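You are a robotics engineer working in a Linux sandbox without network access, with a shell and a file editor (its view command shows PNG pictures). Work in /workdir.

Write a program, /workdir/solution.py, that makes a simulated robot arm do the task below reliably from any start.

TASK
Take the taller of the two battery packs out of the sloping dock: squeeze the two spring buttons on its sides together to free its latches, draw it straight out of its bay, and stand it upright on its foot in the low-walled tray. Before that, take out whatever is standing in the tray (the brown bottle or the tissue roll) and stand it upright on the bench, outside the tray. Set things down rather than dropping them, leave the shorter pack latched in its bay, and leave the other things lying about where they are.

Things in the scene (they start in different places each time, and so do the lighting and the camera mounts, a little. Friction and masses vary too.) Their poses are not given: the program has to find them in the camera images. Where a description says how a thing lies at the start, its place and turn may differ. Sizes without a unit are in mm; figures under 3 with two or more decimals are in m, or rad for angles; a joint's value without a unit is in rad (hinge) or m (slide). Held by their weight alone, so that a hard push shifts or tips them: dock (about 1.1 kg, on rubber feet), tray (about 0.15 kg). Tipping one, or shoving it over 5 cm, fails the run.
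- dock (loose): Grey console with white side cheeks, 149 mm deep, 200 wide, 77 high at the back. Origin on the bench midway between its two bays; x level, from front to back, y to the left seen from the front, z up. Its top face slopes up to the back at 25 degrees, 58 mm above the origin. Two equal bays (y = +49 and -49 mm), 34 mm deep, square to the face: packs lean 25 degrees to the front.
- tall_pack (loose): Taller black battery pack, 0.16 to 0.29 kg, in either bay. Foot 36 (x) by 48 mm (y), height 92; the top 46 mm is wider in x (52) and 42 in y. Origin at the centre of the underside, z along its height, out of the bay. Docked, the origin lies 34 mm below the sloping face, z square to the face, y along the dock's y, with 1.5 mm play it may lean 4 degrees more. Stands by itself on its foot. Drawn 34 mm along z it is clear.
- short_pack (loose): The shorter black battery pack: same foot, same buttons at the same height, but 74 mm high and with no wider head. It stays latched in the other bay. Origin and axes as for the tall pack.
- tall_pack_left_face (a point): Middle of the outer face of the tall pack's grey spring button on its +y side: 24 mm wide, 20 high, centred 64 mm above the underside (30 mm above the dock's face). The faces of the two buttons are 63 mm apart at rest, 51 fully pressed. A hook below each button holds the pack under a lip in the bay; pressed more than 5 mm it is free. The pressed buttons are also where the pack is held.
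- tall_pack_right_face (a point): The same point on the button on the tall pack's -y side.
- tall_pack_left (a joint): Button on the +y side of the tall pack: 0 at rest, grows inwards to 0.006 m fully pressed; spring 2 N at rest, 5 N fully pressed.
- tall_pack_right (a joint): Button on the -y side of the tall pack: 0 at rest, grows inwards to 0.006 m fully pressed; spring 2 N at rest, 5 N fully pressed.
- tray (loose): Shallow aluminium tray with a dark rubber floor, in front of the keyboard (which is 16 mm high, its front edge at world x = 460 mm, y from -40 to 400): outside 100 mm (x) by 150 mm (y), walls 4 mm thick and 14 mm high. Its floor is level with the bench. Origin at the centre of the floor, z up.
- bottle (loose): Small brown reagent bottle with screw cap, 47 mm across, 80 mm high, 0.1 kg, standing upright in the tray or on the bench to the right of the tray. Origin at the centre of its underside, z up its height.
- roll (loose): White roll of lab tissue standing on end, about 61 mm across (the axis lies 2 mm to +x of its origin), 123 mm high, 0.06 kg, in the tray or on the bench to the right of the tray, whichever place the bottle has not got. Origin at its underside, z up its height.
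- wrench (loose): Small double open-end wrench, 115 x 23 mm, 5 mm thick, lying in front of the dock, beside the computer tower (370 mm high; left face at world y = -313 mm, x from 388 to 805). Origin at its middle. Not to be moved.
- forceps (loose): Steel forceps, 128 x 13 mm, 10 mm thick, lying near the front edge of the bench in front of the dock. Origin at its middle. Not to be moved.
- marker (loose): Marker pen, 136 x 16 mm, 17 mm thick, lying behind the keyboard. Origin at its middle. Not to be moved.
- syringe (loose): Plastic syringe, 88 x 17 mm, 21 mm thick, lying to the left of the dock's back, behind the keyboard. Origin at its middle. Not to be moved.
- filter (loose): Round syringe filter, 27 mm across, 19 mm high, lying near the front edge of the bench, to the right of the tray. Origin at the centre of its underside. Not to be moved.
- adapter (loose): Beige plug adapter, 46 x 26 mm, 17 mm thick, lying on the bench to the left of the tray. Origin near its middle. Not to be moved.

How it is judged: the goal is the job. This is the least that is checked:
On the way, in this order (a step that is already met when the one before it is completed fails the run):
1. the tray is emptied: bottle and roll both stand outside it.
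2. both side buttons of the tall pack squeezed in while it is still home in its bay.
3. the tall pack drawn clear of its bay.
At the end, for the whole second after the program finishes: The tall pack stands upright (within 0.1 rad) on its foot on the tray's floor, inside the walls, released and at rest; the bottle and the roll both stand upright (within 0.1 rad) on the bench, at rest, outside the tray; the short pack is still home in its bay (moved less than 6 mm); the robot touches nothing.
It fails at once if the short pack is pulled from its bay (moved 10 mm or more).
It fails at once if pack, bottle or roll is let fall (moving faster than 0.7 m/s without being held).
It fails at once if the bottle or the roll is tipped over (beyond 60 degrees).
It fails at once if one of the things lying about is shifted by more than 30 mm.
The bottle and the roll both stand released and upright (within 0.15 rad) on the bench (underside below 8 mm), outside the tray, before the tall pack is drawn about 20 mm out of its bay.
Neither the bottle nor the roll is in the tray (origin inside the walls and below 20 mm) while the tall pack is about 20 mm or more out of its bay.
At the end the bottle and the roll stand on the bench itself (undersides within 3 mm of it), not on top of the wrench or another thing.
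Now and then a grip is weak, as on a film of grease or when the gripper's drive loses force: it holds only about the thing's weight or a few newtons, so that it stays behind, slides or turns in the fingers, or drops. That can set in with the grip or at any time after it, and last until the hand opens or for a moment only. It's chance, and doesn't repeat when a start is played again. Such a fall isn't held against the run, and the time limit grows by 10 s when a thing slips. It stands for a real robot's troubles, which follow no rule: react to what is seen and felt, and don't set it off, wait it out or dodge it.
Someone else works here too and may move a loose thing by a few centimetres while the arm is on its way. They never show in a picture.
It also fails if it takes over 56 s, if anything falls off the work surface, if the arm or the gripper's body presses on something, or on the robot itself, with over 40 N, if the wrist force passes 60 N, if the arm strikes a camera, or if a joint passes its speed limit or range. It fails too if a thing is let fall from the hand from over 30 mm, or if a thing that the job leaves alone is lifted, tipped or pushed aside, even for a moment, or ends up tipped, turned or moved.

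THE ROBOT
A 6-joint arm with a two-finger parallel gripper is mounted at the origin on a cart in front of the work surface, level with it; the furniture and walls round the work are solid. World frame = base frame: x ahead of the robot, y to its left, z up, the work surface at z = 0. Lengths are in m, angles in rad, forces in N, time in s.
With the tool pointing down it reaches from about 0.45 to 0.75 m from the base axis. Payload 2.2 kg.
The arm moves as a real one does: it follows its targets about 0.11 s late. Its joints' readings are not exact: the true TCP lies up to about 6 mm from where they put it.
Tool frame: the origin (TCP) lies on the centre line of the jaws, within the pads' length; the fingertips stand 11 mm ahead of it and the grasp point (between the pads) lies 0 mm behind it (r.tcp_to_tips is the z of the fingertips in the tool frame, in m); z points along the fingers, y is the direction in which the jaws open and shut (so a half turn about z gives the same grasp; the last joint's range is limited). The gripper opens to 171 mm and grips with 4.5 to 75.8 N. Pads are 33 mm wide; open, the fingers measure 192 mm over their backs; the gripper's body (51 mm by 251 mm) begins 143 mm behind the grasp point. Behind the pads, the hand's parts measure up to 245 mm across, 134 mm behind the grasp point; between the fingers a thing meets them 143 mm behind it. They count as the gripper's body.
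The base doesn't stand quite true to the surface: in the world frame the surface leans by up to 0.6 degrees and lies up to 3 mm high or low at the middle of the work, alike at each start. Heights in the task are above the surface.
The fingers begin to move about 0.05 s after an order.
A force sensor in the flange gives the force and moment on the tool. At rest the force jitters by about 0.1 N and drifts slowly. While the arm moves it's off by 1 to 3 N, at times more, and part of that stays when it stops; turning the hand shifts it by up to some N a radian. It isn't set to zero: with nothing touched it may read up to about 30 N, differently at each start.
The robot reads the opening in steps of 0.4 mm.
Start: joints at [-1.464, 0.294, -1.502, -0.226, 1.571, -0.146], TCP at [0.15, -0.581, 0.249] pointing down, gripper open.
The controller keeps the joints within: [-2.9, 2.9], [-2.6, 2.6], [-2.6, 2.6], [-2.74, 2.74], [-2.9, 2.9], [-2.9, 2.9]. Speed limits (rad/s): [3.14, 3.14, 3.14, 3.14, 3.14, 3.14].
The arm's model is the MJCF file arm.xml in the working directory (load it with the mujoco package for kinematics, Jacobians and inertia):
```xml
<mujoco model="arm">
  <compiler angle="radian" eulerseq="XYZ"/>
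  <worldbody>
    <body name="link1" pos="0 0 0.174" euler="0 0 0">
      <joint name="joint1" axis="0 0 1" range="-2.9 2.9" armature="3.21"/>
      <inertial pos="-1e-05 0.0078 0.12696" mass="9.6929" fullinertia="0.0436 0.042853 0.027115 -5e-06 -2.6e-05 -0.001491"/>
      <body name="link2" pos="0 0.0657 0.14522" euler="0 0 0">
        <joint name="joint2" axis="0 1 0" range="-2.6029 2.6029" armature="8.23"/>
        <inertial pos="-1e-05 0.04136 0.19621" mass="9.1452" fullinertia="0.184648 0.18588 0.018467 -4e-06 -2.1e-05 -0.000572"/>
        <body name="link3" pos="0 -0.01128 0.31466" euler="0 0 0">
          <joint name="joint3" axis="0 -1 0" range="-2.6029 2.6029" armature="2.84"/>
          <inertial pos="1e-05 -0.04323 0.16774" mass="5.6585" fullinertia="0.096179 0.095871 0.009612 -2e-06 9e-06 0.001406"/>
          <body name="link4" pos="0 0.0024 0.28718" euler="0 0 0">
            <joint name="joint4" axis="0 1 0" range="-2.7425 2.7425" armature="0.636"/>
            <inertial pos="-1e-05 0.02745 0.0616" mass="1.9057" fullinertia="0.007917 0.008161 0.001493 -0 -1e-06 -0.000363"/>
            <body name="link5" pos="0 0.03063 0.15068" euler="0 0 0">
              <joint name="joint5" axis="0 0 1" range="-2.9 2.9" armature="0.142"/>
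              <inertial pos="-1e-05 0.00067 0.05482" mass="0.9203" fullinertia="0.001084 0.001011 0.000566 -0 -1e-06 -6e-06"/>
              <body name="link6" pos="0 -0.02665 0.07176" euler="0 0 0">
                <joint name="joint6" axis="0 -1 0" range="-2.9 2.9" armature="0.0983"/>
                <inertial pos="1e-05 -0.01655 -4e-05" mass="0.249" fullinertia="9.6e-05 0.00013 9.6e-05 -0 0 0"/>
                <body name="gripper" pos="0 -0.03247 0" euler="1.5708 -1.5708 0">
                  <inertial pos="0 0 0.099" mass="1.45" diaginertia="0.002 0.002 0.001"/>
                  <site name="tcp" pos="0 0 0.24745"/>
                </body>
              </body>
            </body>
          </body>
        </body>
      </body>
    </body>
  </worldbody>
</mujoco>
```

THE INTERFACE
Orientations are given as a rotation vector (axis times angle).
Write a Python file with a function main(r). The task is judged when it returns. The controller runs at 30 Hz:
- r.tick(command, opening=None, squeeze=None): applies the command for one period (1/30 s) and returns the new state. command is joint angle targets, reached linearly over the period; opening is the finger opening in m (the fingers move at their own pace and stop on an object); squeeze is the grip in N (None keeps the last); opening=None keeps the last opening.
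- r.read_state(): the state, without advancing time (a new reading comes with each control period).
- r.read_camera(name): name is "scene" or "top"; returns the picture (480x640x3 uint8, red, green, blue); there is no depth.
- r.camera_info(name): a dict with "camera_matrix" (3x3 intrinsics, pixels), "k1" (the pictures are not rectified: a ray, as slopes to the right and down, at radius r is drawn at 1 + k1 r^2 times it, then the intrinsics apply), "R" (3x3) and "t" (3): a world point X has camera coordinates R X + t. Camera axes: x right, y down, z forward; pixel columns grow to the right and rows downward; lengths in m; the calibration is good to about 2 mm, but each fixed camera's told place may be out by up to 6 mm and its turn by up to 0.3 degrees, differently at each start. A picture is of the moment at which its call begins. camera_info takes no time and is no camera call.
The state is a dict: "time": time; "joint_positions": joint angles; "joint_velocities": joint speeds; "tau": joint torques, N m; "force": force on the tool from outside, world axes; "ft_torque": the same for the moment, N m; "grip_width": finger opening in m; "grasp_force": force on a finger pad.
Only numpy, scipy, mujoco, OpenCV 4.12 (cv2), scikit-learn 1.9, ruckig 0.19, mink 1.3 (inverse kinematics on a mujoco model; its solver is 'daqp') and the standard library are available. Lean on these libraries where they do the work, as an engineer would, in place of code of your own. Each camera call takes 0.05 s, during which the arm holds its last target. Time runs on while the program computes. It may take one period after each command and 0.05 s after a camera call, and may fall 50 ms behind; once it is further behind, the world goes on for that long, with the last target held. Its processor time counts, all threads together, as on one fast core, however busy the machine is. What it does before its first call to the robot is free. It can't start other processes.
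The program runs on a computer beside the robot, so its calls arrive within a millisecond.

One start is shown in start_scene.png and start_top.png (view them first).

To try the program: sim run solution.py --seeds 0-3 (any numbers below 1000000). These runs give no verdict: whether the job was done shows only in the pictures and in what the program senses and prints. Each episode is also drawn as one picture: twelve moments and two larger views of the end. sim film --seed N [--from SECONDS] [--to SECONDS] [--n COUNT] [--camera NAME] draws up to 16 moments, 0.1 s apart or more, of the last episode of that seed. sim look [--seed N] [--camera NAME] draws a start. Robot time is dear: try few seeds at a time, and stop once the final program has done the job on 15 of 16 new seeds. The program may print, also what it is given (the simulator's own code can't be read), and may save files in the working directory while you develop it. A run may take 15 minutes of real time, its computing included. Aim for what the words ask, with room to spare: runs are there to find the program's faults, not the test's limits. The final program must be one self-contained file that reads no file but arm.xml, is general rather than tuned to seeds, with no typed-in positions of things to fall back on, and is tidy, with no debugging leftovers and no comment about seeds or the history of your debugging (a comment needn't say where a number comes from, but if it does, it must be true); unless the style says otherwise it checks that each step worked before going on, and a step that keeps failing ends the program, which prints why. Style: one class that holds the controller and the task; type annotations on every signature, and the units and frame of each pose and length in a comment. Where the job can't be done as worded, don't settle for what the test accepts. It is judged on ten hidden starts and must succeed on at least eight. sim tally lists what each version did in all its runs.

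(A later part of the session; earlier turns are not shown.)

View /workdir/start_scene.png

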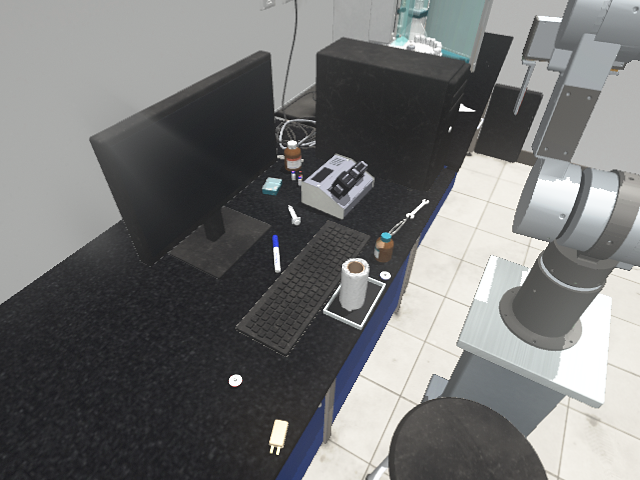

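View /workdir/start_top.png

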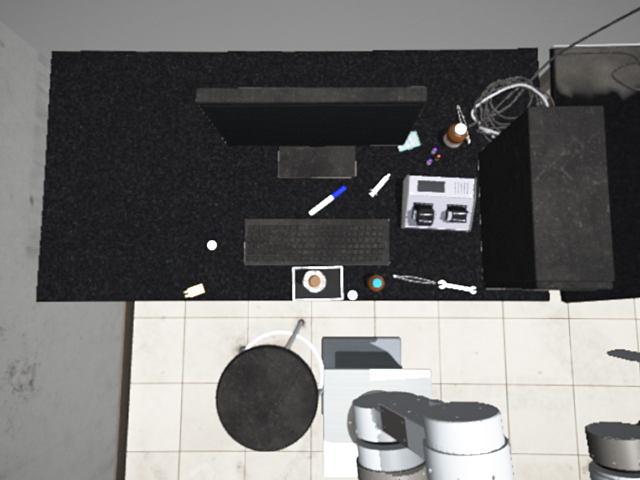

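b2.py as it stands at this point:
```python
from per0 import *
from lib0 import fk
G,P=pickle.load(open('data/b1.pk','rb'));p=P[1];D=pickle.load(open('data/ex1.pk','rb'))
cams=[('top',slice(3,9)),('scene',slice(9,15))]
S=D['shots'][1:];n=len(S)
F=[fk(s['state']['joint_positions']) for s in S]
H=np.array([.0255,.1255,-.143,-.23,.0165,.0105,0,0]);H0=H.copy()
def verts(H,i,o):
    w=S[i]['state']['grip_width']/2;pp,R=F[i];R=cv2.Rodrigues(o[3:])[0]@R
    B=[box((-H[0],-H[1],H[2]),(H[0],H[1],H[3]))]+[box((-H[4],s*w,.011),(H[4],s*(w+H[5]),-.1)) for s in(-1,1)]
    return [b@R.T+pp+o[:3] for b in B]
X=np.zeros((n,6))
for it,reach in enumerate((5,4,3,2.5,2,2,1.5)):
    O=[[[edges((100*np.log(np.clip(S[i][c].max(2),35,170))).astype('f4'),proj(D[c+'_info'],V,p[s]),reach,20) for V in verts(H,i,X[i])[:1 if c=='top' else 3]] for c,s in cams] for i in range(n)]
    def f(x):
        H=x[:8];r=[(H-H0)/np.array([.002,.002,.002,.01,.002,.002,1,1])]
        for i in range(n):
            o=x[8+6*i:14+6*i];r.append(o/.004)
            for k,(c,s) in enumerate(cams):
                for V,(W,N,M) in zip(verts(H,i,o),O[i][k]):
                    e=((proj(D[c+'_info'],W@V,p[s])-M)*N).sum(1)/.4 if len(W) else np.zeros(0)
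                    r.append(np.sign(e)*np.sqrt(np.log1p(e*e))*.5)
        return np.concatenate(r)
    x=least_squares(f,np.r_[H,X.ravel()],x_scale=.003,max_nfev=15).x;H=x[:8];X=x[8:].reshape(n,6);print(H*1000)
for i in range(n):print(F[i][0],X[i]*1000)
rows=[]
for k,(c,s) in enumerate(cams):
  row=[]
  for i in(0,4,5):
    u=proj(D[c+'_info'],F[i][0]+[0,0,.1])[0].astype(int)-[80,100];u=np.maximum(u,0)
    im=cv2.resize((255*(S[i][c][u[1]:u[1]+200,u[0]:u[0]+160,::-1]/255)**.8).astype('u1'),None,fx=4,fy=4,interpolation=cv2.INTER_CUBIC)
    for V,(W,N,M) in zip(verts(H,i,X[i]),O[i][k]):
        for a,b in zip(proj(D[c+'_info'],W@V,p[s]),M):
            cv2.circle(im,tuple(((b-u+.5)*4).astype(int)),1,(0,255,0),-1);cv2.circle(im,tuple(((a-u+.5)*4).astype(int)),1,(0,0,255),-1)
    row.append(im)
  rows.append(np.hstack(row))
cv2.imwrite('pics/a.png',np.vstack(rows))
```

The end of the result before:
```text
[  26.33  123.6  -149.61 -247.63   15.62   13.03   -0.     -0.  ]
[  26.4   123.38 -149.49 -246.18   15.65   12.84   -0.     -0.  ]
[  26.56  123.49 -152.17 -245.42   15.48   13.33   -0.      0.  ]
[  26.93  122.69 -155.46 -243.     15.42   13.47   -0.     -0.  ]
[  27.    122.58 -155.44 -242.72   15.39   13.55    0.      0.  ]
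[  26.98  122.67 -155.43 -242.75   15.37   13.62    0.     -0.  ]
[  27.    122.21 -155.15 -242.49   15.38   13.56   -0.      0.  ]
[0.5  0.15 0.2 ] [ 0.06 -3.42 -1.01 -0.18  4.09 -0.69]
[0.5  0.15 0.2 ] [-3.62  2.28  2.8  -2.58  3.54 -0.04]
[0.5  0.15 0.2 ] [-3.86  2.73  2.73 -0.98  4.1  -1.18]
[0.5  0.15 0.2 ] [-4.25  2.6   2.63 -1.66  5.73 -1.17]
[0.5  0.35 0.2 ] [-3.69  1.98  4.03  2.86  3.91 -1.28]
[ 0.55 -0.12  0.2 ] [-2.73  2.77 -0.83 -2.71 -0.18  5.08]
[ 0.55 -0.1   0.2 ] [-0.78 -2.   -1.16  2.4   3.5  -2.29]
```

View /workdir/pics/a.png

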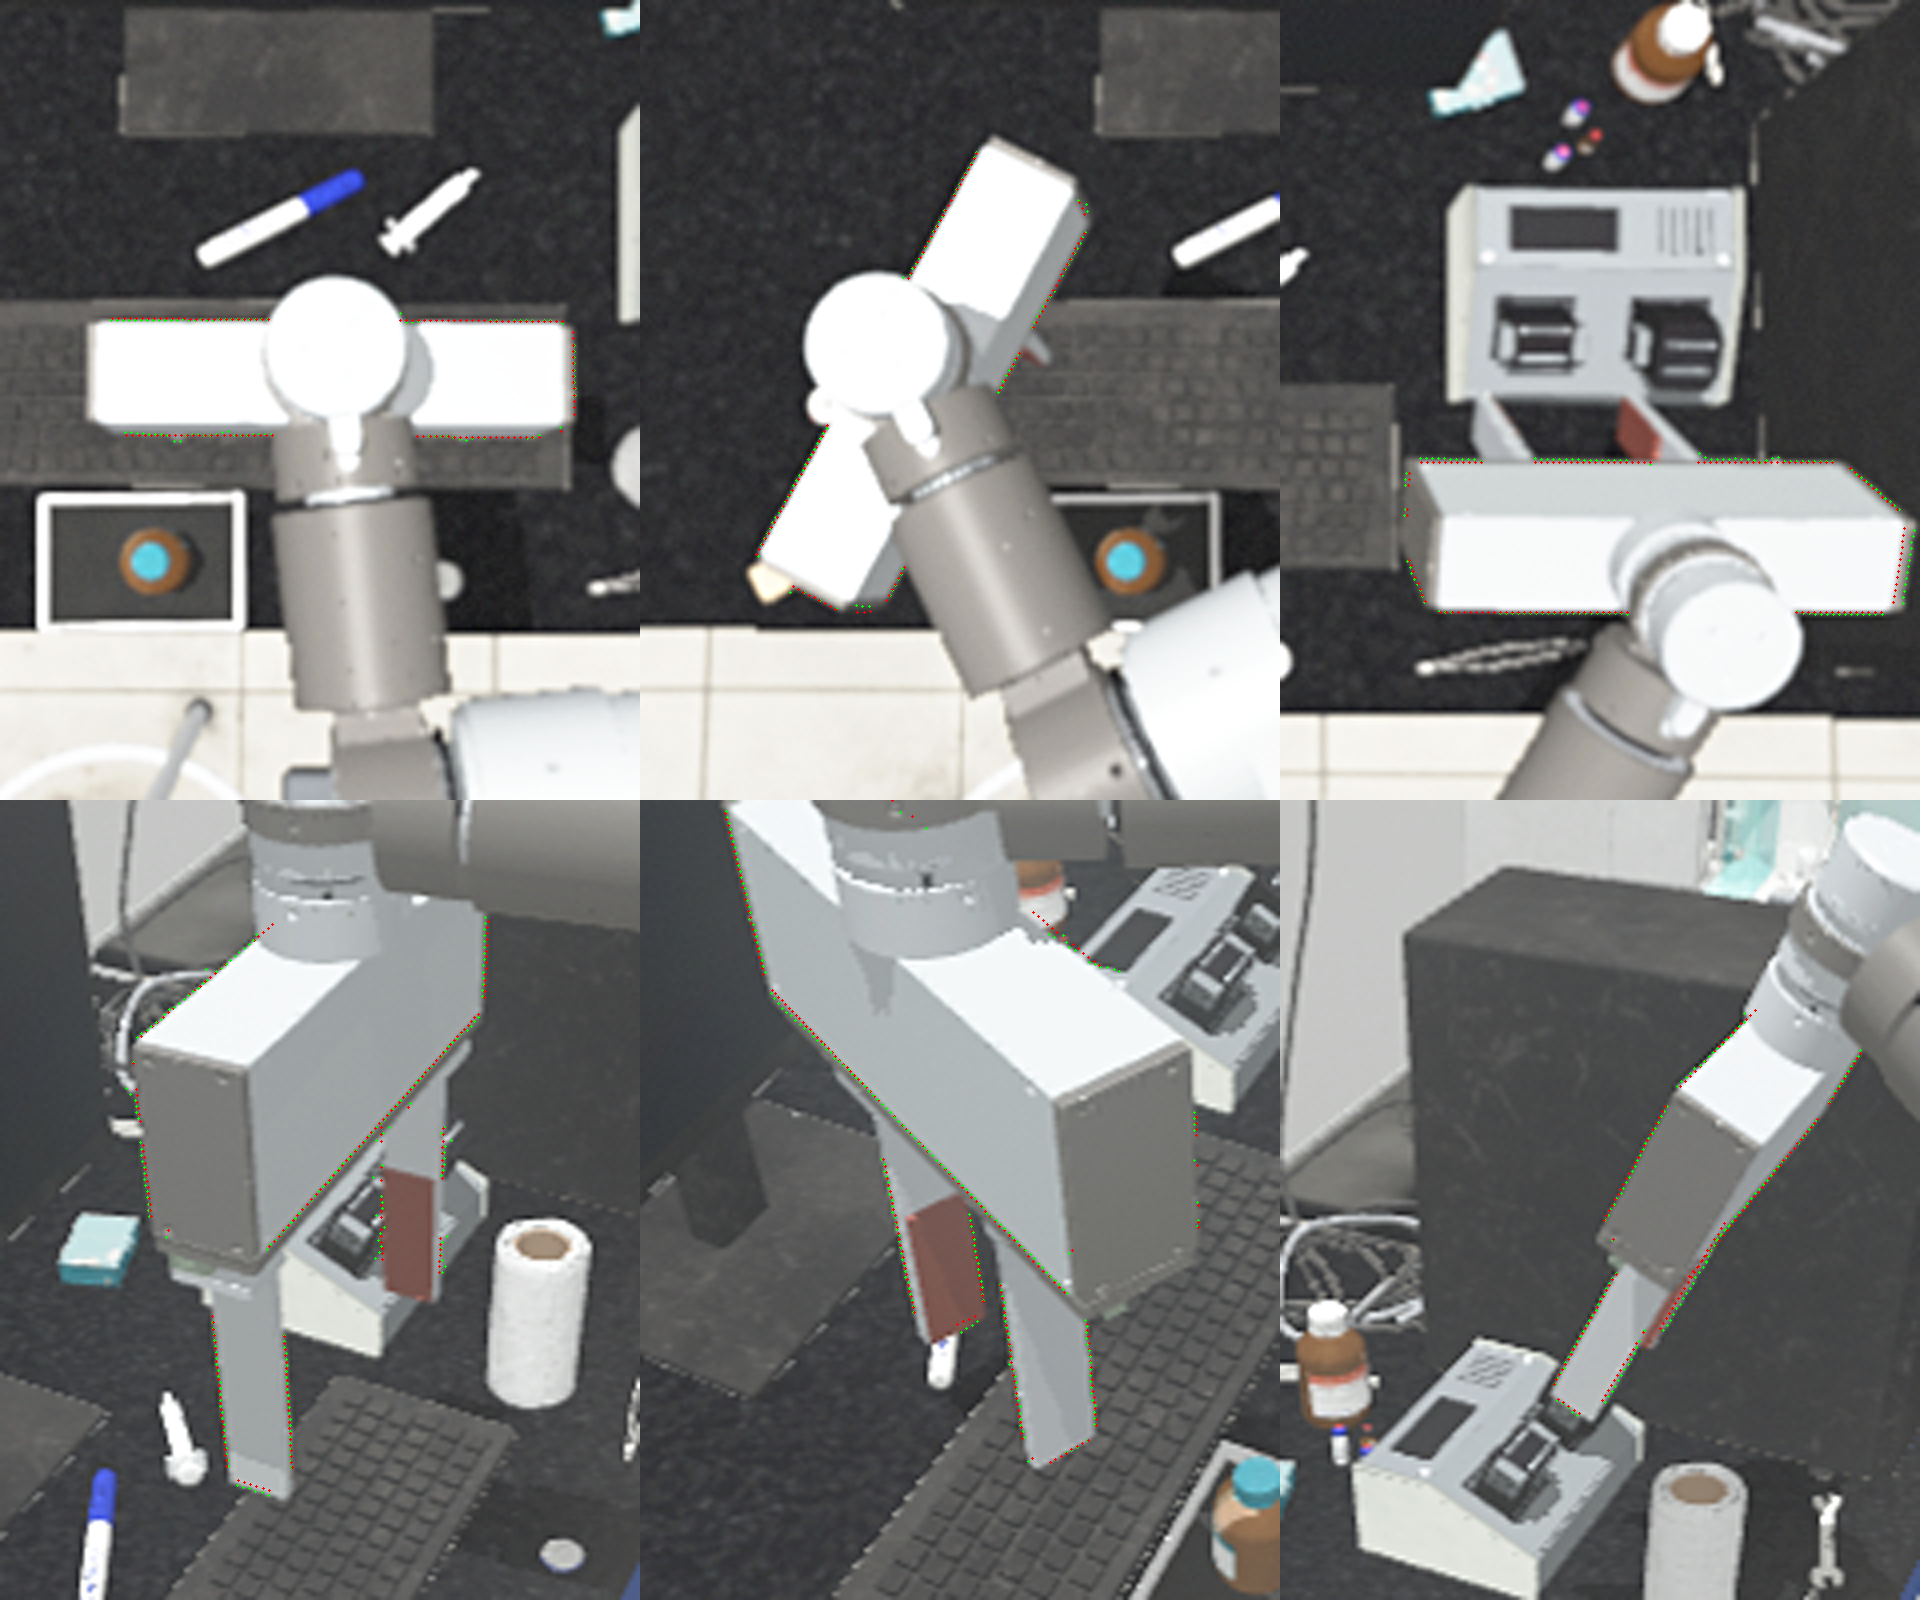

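```bash
cd /workdir; sed -i "s/H=np.array(\[.0255,.1255,-.143,-.23/H=np.array([.0265,.1265,-.152,-.243/; s/np.array(\[.002,.002,.002,.01,.002,.002,1,1\])/np.array([.0002,.0001,.002,.002,.002,.002,1,1])/" b2.py; python b2.py
```

```text
[  26.72  126.27 -157.19 -245.04   15.44   13.64   -0.      0.  ]
[  26.73  126.28 -157.3  -244.89   15.44   13.61    0.      0.  ]
[  26.74  126.27 -157.26 -244.85   15.39   13.71   -0.      0.  ]
[  26.75  126.27 -157.27 -244.79   15.37   13.75    0.     -0.  ]
[  26.75  126.27 -157.28 -244.75   15.36   13.78    0.      0.  ]
[  26.76  126.27 -157.28 -244.74   15.36   13.78    0.      0.  ]
[  26.76  126.27 -157.22 -244.63   15.34   13.84   -0.      0.  ]
[0.5  0.15 0.2 ] [-1.56 -0.89 -2.19 -2.8   9.5   1.94]
[0.5  0.15 0.2 ] [-2.53 -0.14  0.34 -5.36 11.98  0.12]
[0.5  0.15 0.2 ] [-2.47  0.18  0.33 -3.89 11.91 -0.76]
[0.5  0.15 0.2 ] [-2.37  0.29  0.35 -3.46 11.53 -0.8 ]
[0.5  0.35 0.2 ] [-2.29 -0.11  1.14 -1.22 10.7   0.28]
[ 0.55 -0.12  0.2 ] [-1.91  1.33 -2.53 -1.5  -0.79  3.95]
[ 0.55 -0.1   0.2 ] [-2.22  1.22 -2.79  1.14  8.95 -0.69]
```

```bash
cd /workdir; cat > solution.py <<'E'
"""Empty the tray, unlatch the tall battery pack from its dock and stand it in the tray.

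Units are m, rad, N and s unless a comment says otherwise.
World frame: the robot's base frame (x ahead, y left, z up), with z = 0 on the bench.
A hand pose is (x, y, z, yaw, pitch, lean): the TCP in the world frame, then intrinsic z-y-x
Euler angles. All three angles zero means fingers straight down and jaws along world y.
A flat pose is (x, y, yaw) of a thing's origin on the bench, in the world frame.
"""
import itertools
from typing import Any, Callable, Optional, Sequence

import cv2
import mink
import mujoco
import numpy as np
import ruckig
from scipy.optimize import least_squares
from scipy.spatial.transform import Rotation

Array = np.ndarray
Camera = dict[str, Any]
Pictures = dict[str, Array]
Outline = tuple[str, Camera, Array]  # camera's name, camera, a convex body's corners (m, world)


def box(low: Sequence[float], high: Sequence[float]) -> Array:
    """The corners of the box between two opposite corners (m, the caller's frame)."""
    return np.array(list(itertools.product(*zip(low, high))))


PERIOD = 1 / 30  # s
CAMERAS = ("top", "scene")

# Furniture (m, world frame). The keyboard is the landmark that the cameras are corrected on.
KEYBOARD = np.array([(x, y, 0.015) for x in (0.460, 0.599) for y in (-0.040, 0.400)])
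TOWER_FACE_Y = -0.313
TOWER_HEIGHT = 0.370
# The part of the bench that is searched (m, world frame), as a grid.
CELL = 0.002
GRID_X = np.arange(0.32, 0.80, CELL)
GRID_Y = np.arange(-0.34, 0.62, CELL)

# Dock (m, dock frame): the corners of its outline, the bays' y, the face's slope (rad) and height.
DOCK = np.array([(x, y, z) for y in (-0.101, 0.101) for x, z in
                 ((-0.049, 0), (-0.049, 0.035), (0.036, 0.075), (0.097, 0.075), (0.097, 0))])
BAYS_Y = (0.049, -0.049)
SLOPE = np.radians(25)
FACE_HEIGHT = 0.058
BAY_DEPTH = 0.034
# Packs (m, pack frame).
TALL_HEAD = box((-0.026, -0.021, 0.046), (0.026, 0.021, 0.092))
SHORT_BODY = box((-0.018, -0.031, BAY_DEPTH), (0.018, 0.031, 0.074))
BUTTON_HEIGHT = 0.064
BUTTON_LENGTH = 0.020
PRESSED_WIDTH = 0.051
# Tray (m, tray frame): half sizes to the middle of the rim, and the rim's height.
TRAY_HALF = np.array([0.048, 0.073])
TRAY_HEIGHT = 0.014
# Bottle and roll (m, own frame): width, height, height of the coloured disc on top by which they
# are found, and height at which they are gripped.
STANDING = {
    "bottle": {"width": 0.047, "height": 0.080, "mark": 0.077, "grip": 0.036},
    "roll": {"width": 0.061, "height": 0.123, "mark": 0.123, "grip": 0.050},
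}

# Hand (m, tool frame): the parts that could meet the tower, and the light part seen in pictures.
HAND_HULL = np.vstack([box((-0.0255, -0.1255, -0.247), (0.0255, 0.1255, -0.143)),
                       box((-0.0165, -0.1225, -0.143), (0.0165, 0.1225, -0.134))])
HAND_SEEN = box((-0.0267, -0.1263, -0.245), (0.0267, 0.1263, -0.157))
FINGERS_DOWN = np.diag([1.0, -1.0, -1.0])  # tool axes in the world frame at zero angles

TOWER_MARGIN = 0.004  # m, kept between hand and tower
MAX_LEAN = np.radians(30)
TRAVEL_Z = 0.21  # m, world: TCP height at which the fingers pass over everything on the bench
CARRY_GAP = 0.028  # m, from the bench to the underside of a carried thing
ATTEMPTS = 4


class PackMover:
    """Sight, arm control and the task."""

    def __init__(self, robot: Any) -> None:
        cv2.setNumThreads(1)
        self.config = mink.Configuration(mujoco.MjModel.from_xml_path("arm.xml"))
        self.tcp_task = mink.FrameTask("tcp", "site", position_cost=1.0, orientation_cost=0.3)
        self.joint_limits = [mink.ConfigurationLimit(self.config.model)]
        self.robot = robot
        self.state = robot.read_state()
        self.joints = np.array(self.state["joint_positions"])  # rad, last command
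        self.offset = np.zeros(3)  # m, world: the TCP as seen, less the TCP by joint readings
        self.pose = self.measured_pose()  # hand pose, last command
        self.cameras = {name: dict(robot.camera_info(name)) for name in CAMERAS}
        self.dock = np.zeros(3)  # flat pose, set by survey()
        self.tray = np.zeros(3)  # flat pose, set by survey()
        self.bay_y = 0.0  # m, dock frame: the tall pack's bay, set by survey()
        self.clutter = np.zeros((len(GRID_X), len(GRID_Y)), bool)  # grid cells taken at the start

    def say(self, text: str) -> None:
        print(f"{self.state['time']:5.1f} s  {text}")

    # ---------------------------------------------------------------- geometry

    @staticmethod
    def rotation(angles: Array) -> Array:
        """The matrix of (yaw, pitch, lean) in rad."""
        return Rotation.from_euler("ZYX", angles).as_matrix()

    @staticmethod
    def place(points: Array, flat: Array) -> Array:
        """Points (m, a thing's frame) in the world frame, given the thing's flat pose."""
        c, s = np.cos(flat[2]), np.sin(flat[2])
        return points @ np.array([[c, s, 0], [-s, c, 0], [0, 0, 1]]) + [flat[0], flat[1], 0]

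    def docked(self, points: Array, bay_y: float) -> Array:
        """Points of a docked pack (m, pack frame) in the world frame; bay_y in m, dock frame."""
        tilted = (points - [0, 0, BAY_DEPTH]) @ self.rotation(np.array([0, -SLOPE, 0])).T
        return self.place(tilted + [0, bay_y, FACE_HEIGHT], self.dock)

    def on_hand(self, points: Array, pose: Array) -> Array:
        """Points (m, tool frame) in the world frame, with the hand at a hand pose."""
        return points @ (self.rotation(pose[3:]) @ FINGERS_DOWN).T + pose[:3]

    def in_tray(self, point: Array, margin: float = 0.0) -> bool:
        """Whether a point (m, world) lies within the tray's rim, widened by margin (m)."""
        local = self.place(np.r_[point[:2] - self.tray[:2], 0], np.array([0, 0, -self.tray[2]]))
        return bool(np.all(np.abs(local[:2]) < TRAY_HALF + margin))

    # ---------------------------------------------------------------- sight

    def look(self, names: Sequence[str] = CAMERAS) -> Pictures:
        pictures = {name: self.robot.read_camera(name) for name in names}
        self.state = self.robot.read_state()
        return pictures

    @staticmethod
    def project(camera: Camera, points: Array) -> Array:
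        """Pixels (column, row) of points (m, world)."""
        local = points @ camera["R"].T + camera["t"]
        slope = local[:, :2] / local[:, 2:]
        slope *= 1 + camera["k1"] * (slope[:, :1] ** 2 + slope[:, 1:] ** 2)
        matrix = camera["camera_matrix"]
        return slope * np.diag(matrix)[:2] + matrix[:2, 2]

    @staticmethod
    def corrected(camera: Camera, change: Array) -> Camera:
        """The camera shifted by change[:3] (m, world) and turned by change[3:] (rad, world)."""
        turned = camera["R"] @ cv2.Rodrigues(change[3:])[0]
        return {**camera, "R": turned, "t": turned @ (camera["R"].T @ camera["t"] - change[:3])}

    def plan_view(self, pictures: Pictures, name: str, height: float) -> Array:
        """A camera's picture redrawn on the grid, true for whatever lies at height (m, world)."""
        x, y = np.meshgrid(GRID_X, GRID_Y, indexing="ij")
        points = np.column_stack([x.ravel(), y.ravel(), np.full(x.size, height)])
        pixels = self.project(self.cameras[name], points).reshape(*x.shape, 2).astype(np.float32)
        return cv2.remap(pictures[name], pixels, None, cv2.INTER_LINEAR).astype(np.float32)

    @staticmethod
    def best_match(image: Array, template: Callable[[Array, Array], Array], half_size: float,
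                   yaws: Sequence[float]) -> tuple[Array, float]:
        """The flat pose at which a template fits a plan view best, and its score.

        template(x, y) gives weights over +-half_size (m, the thing's frame); the score is the
        mean of the image under the positive weights less that under the negative ones.
        """
        steps = np.arange(-round(half_size / CELL), round(half_size / CELL) + 1) * CELL
        u, v = np.meshgrid(steps, steps, indexing="ij")
        best, best_score = np.zeros(3), -np.inf
        for yaw in yaws:
            c, s = np.cos(yaw), np.sin(yaw)
            weights = template(c * u + s * v, c * v - s * u)
            kernel = np.where(weights > 0, 1 / np.sum(weights > 0), 1 / np.sum(weights < 0))
            scores = cv2.filter2D(image, -1, (kernel * weights).astype(np.float32),
                                  borderType=cv2.BORDER_CONSTANT)
            i, j = np.unravel_index(scores.argmax(), scores.shape)
            if scores[i, j] > best_score:
                best, best_score = np.array([GRID_X[i], GRID_Y[j], yaw]), float(scores[i, j])
        return best, best_score

    @staticmethod
    def find_edges(grey: Array, corners: Array, reach: float) -> tuple[Array, Array, Array, int]:
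        """Light-to-dark edges within reach (pixels) of the outline of corners (pixels).

        Returns, per edge point found, its weights on the corners, the outline's normal and the
        pixel; then the number of points tried.
        """
        hull = cv2.convexHull(corners.astype(np.float32), returnPoints=False).ravel()
        weights, normals = [], []
        for a, b in zip(hull, np.roll(hull, -1)):
            side = corners[b] - corners[a]
            length = np.linalg.norm(side)
            along = np.arange(2.5, length - 2, 1.5) / length
            weight = np.zeros((len(along), len(corners)))
            weight[:, a], weight[:, b] = 1 - along, along
            weights.append(weight)
            normals.append(np.tile([side[1] / length, -side[0] / length], (len(along), 1)))
        weights, normals = np.vstack(weights), np.vstack(normals)
        start = weights @ corners
        steps = np.arange(-reach - 2, reach + 2.1, 0.5)
        probes = (start[:, None] + steps[:, None] * normals[:, None]).astype(np.float32)
        profile = cv2.remap(grey, probes, None, cv2.INTER_LINEAR)
        fall = profile[:, :-2] - profile[:, 2:]
        window = fall[:, 3:-3].argmax(axis=1)[:, None] + np.arange(7)
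        fall = np.take_along_axis(fall, window, axis=1)
        mass = np.maximum(fall - 0.2 * fall[:, 3:4], 1e-6)
        shift = (mass * steps[window + 1]).sum(axis=1) / mass.sum(axis=1)
        found = fall[:, 3] > 12
        pixels = start + shift[:, None] * normals
        return weights[found], normals[found], pixels[found], len(found)

    def fit(self, greys: Pictures, outlines: Callable[[Array], list[Outline]], guess: Array,
            spread: Array, reaches: Sequence[float]) -> tuple[Array, float]:
        """Adjust the parameters of outlines() until they lie on the pictures' edges.

        spread is each parameter's expected error; reaches are the search ranges (pixels) of the
        successive passes. Returns the parameters and the share of the outlines that has an edge.
        """
        def misses(x: Array) -> Array:
            return np.concatenate([
                np.sum((self.project(camera, weights @ body) - pixels) * normals, axis=1)
                for (_, camera, body), (weights, normals, pixels, _) in zip(outlines(x), edges)])

        def residuals(x: Array) -> Array:
            miss = misses(x) / max(0.4, 0.25 * reach)
            return np.r_[0.5 * np.sign(miss) * np.sqrt(np.log1p(miss ** 2)), (x - guess) / spread]

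        x = guess
        for reach in reaches:
            edges = [self.find_edges(greys[name], self.project(camera, body), reach)
                     for name, camera, body in outlines(x)]
            x = least_squares(residuals, x, x_scale=spread, max_nfev=6, ftol=1e-3).x
        return x, float(np.sum(np.abs(misses(x)) < 1) / sum(edge[3] for edge in edges))

    @staticmethod
    def greys(pictures: Pictures) -> Pictures:
        return {name: picture.mean(axis=2, dtype=np.float32) for name, picture in pictures.items()}

    def search_dock(self, pictures: Pictures) -> Array:
        """The dock's rough flat pose: a light slab with two dark bays, on the dark bench."""
        def template(x: Array, y: Array) -> Array:
            slab = (np.abs(x - 0.024) < 0.073) & (np.abs(y) < 0.100)
            around = (np.abs(x - 0.024) < 0.088) & (np.abs(y) < 0.116)
            bays = (np.abs(x + 0.006) < 0.026) & (np.abs(np.abs(y) - BAYS_Y[0]) < 0.024)
            return 2.0 * (slab & ~bays) - around

        light = np.clip(self.plan_view(pictures, "top", FACE_HEIGHT).min(axis=2) / 60 - 1, 0, 1)
        flat, score = self.best_match(light, template, 0.16, np.radians(np.arange(-54, 55, 6)))
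        if score < 0.45:
            raise RuntimeError("the dock is not to be seen")
        return flat

    def calibrate(self, pictures: Pictures) -> None:
        """Correct both cameras on the keyboard and the dock, and fix the dock's flat pose."""
        def cameras(x: Array) -> dict[str, Camera]:
            return {name: self.corrected(self.cameras[name], change)
                    for name, change in zip(CAMERAS, x[3:].reshape(2, 6))}

        def outlines(x: Array) -> list[Outline]:
            return [(name, camera, body) for name, camera in cameras(x).items()
                    for body in (KEYBOARD, self.place(DOCK, x))]

        guess = np.r_[self.search_dock(pictures), np.zeros(12)]
        spread = np.r_[0.02, 0.02, 0.1, np.tile([0.005] * 3 + [0.004] * 3, 2)]
        x, share = self.fit(self.greys(pictures), outlines, guess, spread, (5, 4, 3, 2, 1.5))
        if share < 0.4:
            raise RuntimeError("keyboard and dock do not match their outlines")
        self.dock, self.cameras = x[:3], cameras(x)

    def track_dock(self, pictures: Pictures, guess: Array) -> tuple[Array, float]:
        """The dock's flat pose near a guess, and the share of its outline that is seen there."""
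        def outlines(x: Array) -> list[Outline]:
            return [(name, self.cameras[name], self.place(DOCK, x)) for name in pictures]

        spread = np.array([0.02, 0.02, 0.1])
        return self.fit(self.greys(pictures), outlines, guess, spread, (4, 2.5, 1.5))

    def head_darkness(self, pictures: Pictures, bay_y: float) -> float:
        """The dark share of what a tall pack would cover in a bay and a short one would not."""
        mask = np.zeros(pictures["top"].shape[:2], np.uint8)
        for body, value in ((self.docked(TALL_HEAD, bay_y), 1), (self.docked(SHORT_BODY, bay_y), 0)):
            pixels = np.round(16 * self.project(self.cameras["top"], body)).astype(np.int32)
            cv2.fillConvexPoly(mask, cv2.convexHull(pixels), value, shift=4)
        grey = self.greys(pictures)["top"]
        face = self.place(np.array([(x, 0, FACE_HEIGHT) for x in np.linspace(0, 0.03, 9)]), self.dock)
        column, row = np.round(self.project(self.cameras["top"], face)).astype(int).T
        return float(np.mean(grey[mask > 0] < 0.45 * np.median(grey[row, column])))

    def find_tray(self, pictures: Pictures, name: str) -> Optional[Array]:
        """The tray's flat pose, from its thin light rim."""
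        def template(x: Array, y: Array) -> Array:
            beyond = np.maximum(np.abs(x) - TRAY_HALF[0], np.abs(y) - TRAY_HALF[1])
            return 1.0 * (np.abs(beyond) < 0.002) - (np.abs(beyond + 0.011) < 0.002)

        grey = self.plan_view(pictures, name, TRAY_HEIGHT).min(axis=2)
        flat, score = self.best_match(np.clip(grey / 80 - 1, 0, 1), template, 0.094,
                                      np.radians(np.arange(-18, 19, 3)))
        return flat if score > 0.4 else None

    def find_standing(self, pictures: Pictures, name: str, thing: str,
                      lifted: float = 0.0) -> Optional[Array]:
        """Where (m, world x and y) the bottle or the roll stands, if lifted (m) off the bench.

        The bottle is known by its teal cap, the roll by its brown core in a white ring.
        """
        def template(x: Array, y: Array) -> Array:
            radius = np.hypot(x, y)
            return 1.0 * (radius < disc) - (np.abs(radius - disc - 0.005) < 0.004)

        view = self.plan_view(pictures, name, STANDING[thing]["mark"] + lifted)
        red, green, blue = np.moveaxis(view, 2, 0)
        if thing == "bottle":
            disc = 0.012
            colour = np.clip((np.minimum(green, blue) - red - 20) / 30, 0, 1)
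        else:
            disc = 0.016
            colour = np.clip((red - blue - 10) / 15, 0, 1)
            ring = np.zeros((25, 25), np.float32)
            cv2.circle(ring, (12, 12), 11, 1.0, 2)
            white = cv2.filter2D((view.min(axis=2) > 130).astype(np.float32), -1, ring / ring.sum())
            colour *= cv2.dilate((white > 0.6).astype(np.float32), np.ones((19, 19)))
        flat, score = self.best_match(colour, template, 0.026, [0.0])
        if score < 0.45:
            return None
        x, y = np.meshgrid(GRID_X, GRID_Y, indexing="ij")
        mass = colour * (np.hypot(x - flat[0], y - flat[1]) < disc + 0.005)
        return np.array([np.sum(mass * x), np.sum(mass * y)]) / mass.sum()

    def find_clutter(self, pictures: Pictures, name: str) -> Array:
        """The grid cells in which a camera sees something other than the bare bench."""
        light = cv2.blur(self.plan_view(pictures, name, 0.0).max(axis=2), (3, 3))
        return light > np.percentile(light, 30) + 45

    def find_spot(self, pictures: Pictures, thing: str) -> Array:
        """A clear place (m, world x and y) for a thing, left of the tray and so off the pack's way."""
        x, y = np.meshgrid(GRID_X, GRID_Y, indexing="ij")
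        low, high = KEYBOARD.min(axis=0), KEYBOARD.max(axis=0)
        taken = self.clutter | self.find_clutter(pictures, "scene")
        taken |= (x > low[0]) & (x < high[0]) & (y > low[1]) & (y < high[1])
        room = CELL * cv2.distanceTransform((~taken).astype(np.uint8), cv2.DIST_L2, 5)
        room[(np.hypot(x, y) > 0.73) | (y < self.tray[1] + TRAY_HALF[1])] = 0
        way = np.hypot(x - self.tray[0], y - self.tray[1])
        best = np.argmax(np.minimum(room, 0.055) - 0.05 * way)
        if room.flat[best] < STANDING[thing]["width"] / 2 + 0.008:
            raise RuntimeError(f"there is no clear place on the bench for the {thing}")
        return np.array([x.flat[best], y.flat[best]])

    def find_hand(self, pictures: Pictures) -> None:
        """Measure how far the resting hand is from where the joint readings put it."""
        def outlines(x: Array) -> list[Outline]:
            turn = cv2.Rodrigues(x[3:])[0]
            body, *fingers = [(part - pose[:3]) @ turn.T + pose[:3] + x[:3] for part in parts]
            return [("top", self.cameras["top"], body)] + [
                ("scene", self.cameras["scene"], part) for part in (body, *fingers)]

        pose = self.measured_pose()
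        half = self.state["grip_width"] / 2
        parts = [self.on_hand(part, pose) for part in (HAND_SEEN, *(
            box((-0.0155, side * half, -0.100), (0.0155, side * (half + 0.013), 0.011))
            for side in (-1, 1)))]
        # The logarithm makes the step to the dark bench outweigh the shading on the hand.
        greys = {name: 100 * np.log(np.clip(picture.max(axis=2), 35, 170).astype(np.float32))
                 for name, picture in pictures.items()}
        x, share = self.fit(greys, outlines, np.zeros(6), np.full(6, 0.004), (6, 4, 3, 2, 1.5))
        self.say(f"hand {np.round(x*1000,1)} {share:.2f}")
        if share > 0.25 and np.linalg.norm(self.offset + x[:3]) < 0.014:
            self.offset += x[:3]
            self.pose[:3] += x[:3]

    # ---------------------------------------------------------------- arm

    def measured_pose(self) -> Array:
        """The hand pose by the latest joint readings."""
        self.config.update(np.array(self.state["joint_positions"]))
        tcp = self.config.get_transform_frame_to_world("tcp", "site")
        angles = Rotation.from_matrix(tcp.rotation().as_matrix() @ FINGERS_DOWN).as_euler("ZYX")
        return np.r_[tcp.translation() + self.offset, angles]

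    def step(self, pose: Array, opening: Optional[float] = None,
             squeeze: Optional[float] = None) -> None:
        """Command a hand pose, an opening (m) and a squeeze (N) for one period."""
        turn = mink.SO3.from_matrix(self.rotation(pose[3:]) @ FINGERS_DOWN)
        self.tcp_task.set_target(mink.SE3.from_rotation_and_translation(turn, pose[:3] - self.offset))
        self.config.update(self.joints)
        for _ in range(3):
            change = mink.solve_ik(self.config, [self.tcp_task], 1.0, "daqp", damping=1e-6,
                                   limits=self.joint_limits)
            self.config.integrate_inplace(change, 1.0)
        if np.linalg.norm(self.tcp_task.compute_error(self.config)[:3]) > 0.01:
            raise RuntimeError(f"the hand cannot reach {np.round(pose[:3], 3)}")
        change = self.config.q - self.joints
        self.joints = self.joints + change / max(1.0, np.abs(change).max() / (2.5 * PERIOD))
        self.pose = np.array(pose)
        self.state = self.robot.tick(self.joints, opening=opening, squeeze=squeeze)

    def move(self, *poses: Array, speed: float = 0.45,
             stop: Optional[Callable[[], bool]] = None) -> bool:
        """Go by way of hand poses, rounding the corners, at up to speed (m/s) along each axis.

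        Returns False, with the hand held where it is, as soon as stop() says so.
        """
        planner = ruckig.Ruckig(6, PERIOD)
        wish, plan = ruckig.InputParameter(6), ruckig.OutputParameter(6)
        wish.synchronization = ruckig.Synchronization.Phase
        wish.current_position = self.pose
        wish.max_velocity = [speed] * 3 + [1.3] * 3
        wish.max_acceleration = [1.2] * 3 + [3.5] * 3
        wish.max_jerk = [8.0] * 3 + [25.0] * 3
        for index, pose in enumerate(poses):
            wish.target_position = pose
            rounding = 0.3 if index + 1 < len(poses) else 0.0  # s
            while True:
                planner.update(wish, plan)
                plan.pass_to_input(wish)
                self.step(np.array(plan.new_position))
                if stop is not None and stop():
                    self.step(self.measured_pose())
                    return False
                if plan.time >= plan.trajectory.duration - rounding:
                    break
        return True

    def rest(self, seconds: float = 0.25) -> Array:
        """Hold still, and return the force reading (N, world) over the last periods."""
        forces = []
        for _ in range(max(1, round(seconds / PERIOD))):
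            self.step(self.pose)
            forces.append(self.state["force"])
        return np.mean(forces[-3:], axis=0)

    def raised(self, z: float) -> Array:
        """The commanded hand pose, with the TCP at height z (m, world)."""
        return np.r_[self.pose[:2], z, self.pose[3:]]

    def jaws(self, opening: float, squeeze: Optional[float] = None) -> float:
        """Drive the fingers towards an opening (m) until they stop; return where (m)."""
        widths = []
        while len(widths) < 6 or (np.ptp(widths[-4:]) > 0.0005 and len(widths) < 60):
            self.step(self.pose, opening, squeeze)
            widths.append(self.state["grip_width"])
        return widths[-1]

    def slide_in(self, pose: Array) -> bool:
        """Bring the open fingers round a thing, to a hand pose; False if they meet something."""
        zero = self.rest(0.1)
        return self.move(pose, speed=0.10, stop=lambda: np.linalg.norm(self.state["force"] - zero) > 8)

    def set_down(self, z: float) -> Optional[float]:
        """Lower the held thing until it is carried; z (m, world) is the TCP height expected then.

        Returns the TCP height (m, world) at which it was felt to land, if it was.
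        """
        zero = self.rest(0.2)[2]

        def landed() -> bool:
            return self.state["force"][2] - zero > 3.5

        if (self.move(self.raised(z + 0.009), speed=0.04, stop=landed)
                and self.move(self.raised(z - 0.007), speed=0.015, stop=landed)):
            return None
        return float(self.pose[2])

    # ---------------------------------------------------------------- the task

    def survey(self) -> dict[str, Array]:
        """Look at the bench while the arm is out of the way; return where (m, world) things stand."""
        pictures = self.look()
        self.calibrate(pictures)
        darkness = [self.head_darkness(pictures, y) for y in BAYS_Y]
        if np.ptp(darkness) < 0.15:
            raise RuntimeError("the tall pack cannot be told from the short one")
        self.bay_y = BAYS_Y[int(np.argmax(darkness))]
        self.clutter = self.find_clutter(pictures, "top")
        found = {thing: self.find_standing(pictures, "top", thing) for thing in STANDING}
        found["tray"] = self.find_tray(pictures, "top")
        for thing, where in found.items():
            if where is None:
                raise RuntimeError(f"the {thing} is not to be seen")
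        self.tray = found.pop("tray")
        return found
E
cat > off.py <<'E'
import pickle,glob,time,numpy as np,cv2,sys
import solution as S
np.set_printoptions(precision=1,suppress=True,linewidth=200)
class Fake:
    def __init__(s,d): s.d=d
    def read_state(s): return s.d['state']
    def camera_info(s,n): return s.d[n+'_info']
    def read_camera(s,n): return s.d[n][0]
if __name__=='__main__':
  ims=[]
  for f in sorted(glob.glob('data/*.pkl')):
    p=S.PackMover(Fake(pickle.load(open(f,'rb'))));t=time.process_time();fo=p.survey();t=time.process_time()-t;P=p.look()
    print(f[5:11],'%.2fs'%t,p.dock*[1e3,1e3,57.3],p.bay_y,'dark',[round(p.head_darkness(P,y),2) for y in S.BAYS_Y],'share %.2f'%p.track_dock(P,p.dock)[1],'tray',p.tray*[1e3,1e3,57.3],(p.find_tray(P,'scene')-p.tray)*[1e3,1e3,57.3],
      {k:(v*1000,None if (w:=p.find_standing(P,'scene',k)) is None else (w-v)*1000) for k,v in fo.items()}.values(),'spot',p.find_spot(P,'roll')*1000)
    row=[]
    for c in S.CAMERAS:
        u=p.project(p.cameras[c],p.place(np.array([[0.01,0,.06]]),p.dock))[0].astype(int)-45
        im=cv2.resize((255*(P[c][u[1]:u[1]+90,u[0]:u[0]+90,::-1]/255)**.6).astype('u1'),None,fx=5,fy=5,interpolation=cv2.INTER_CUBIC)
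        for B in (p.docked(S.TALL_HEAD,p.bay_y),p.docked(S.box((-.012,.0315,.054),(.012,.0315,.074)),S.BAYS_Y[0])):
            q=(p.project(p.cameras[c],B)-u+.5)*5
            for a in range(8):
                for b in (1,2,4):
                    if not a&b: cv2.line(im,tuple(q[a].astype(int)),tuple(q[a|b].astype(int)),(0,0,255),1)
        row.append(im)
    ims.append(np.hstack(row))
  cv2.imwrite('pics/a.png',np.vstack([np.hstack([ims[i],ims[j]]) for i,j in((0,2),(3,5),(8,11))]))
E
OMP_NUM_THREADS=1 python off.py
```

View /workdir/pics/a.png

```text
g000.p 0.55s [ 599.7 -179.2   -0.3] -0.049 dark [0.15, 0.51] share 0.96 tray [404. 214.   0.] [0. 8. 0.] dict_values([(array([397.6,   2.8]), array([-0.3,  1.2])), (array([377. , 487.2]), array([  23.4, -282.8]))]) spot [406. 348.]
Traceback (most recent call last):
  File "/workdir/off.py", line 12, in <module>
    p=S.PackMover(Fake(pickle.load(open(f,'rb'))));t=time.process_time();fo=p.survey();t=time.process_time()-t;P=p.look()
                                                                            ~~~~~~~~^^
  File "/workdir/solution.py", line 466, in survey
    self.calibrate(pictures)
    ~~~~~~~~~~~~~~^^^^^^^^^^
  File "/workdir/solution.py", line 261, in calibrate
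    guess = np.r_[self.search_dock(pictures), np.zeros(12)]
                  ~~~~~~~~~~~~~~~~^^^^^^^^^^
  File "/workdir/solution.py", line 248, in search_dock
    raise RuntimeError("the dock is not to be seen")
RuntimeError: the dock is not to be seen
```

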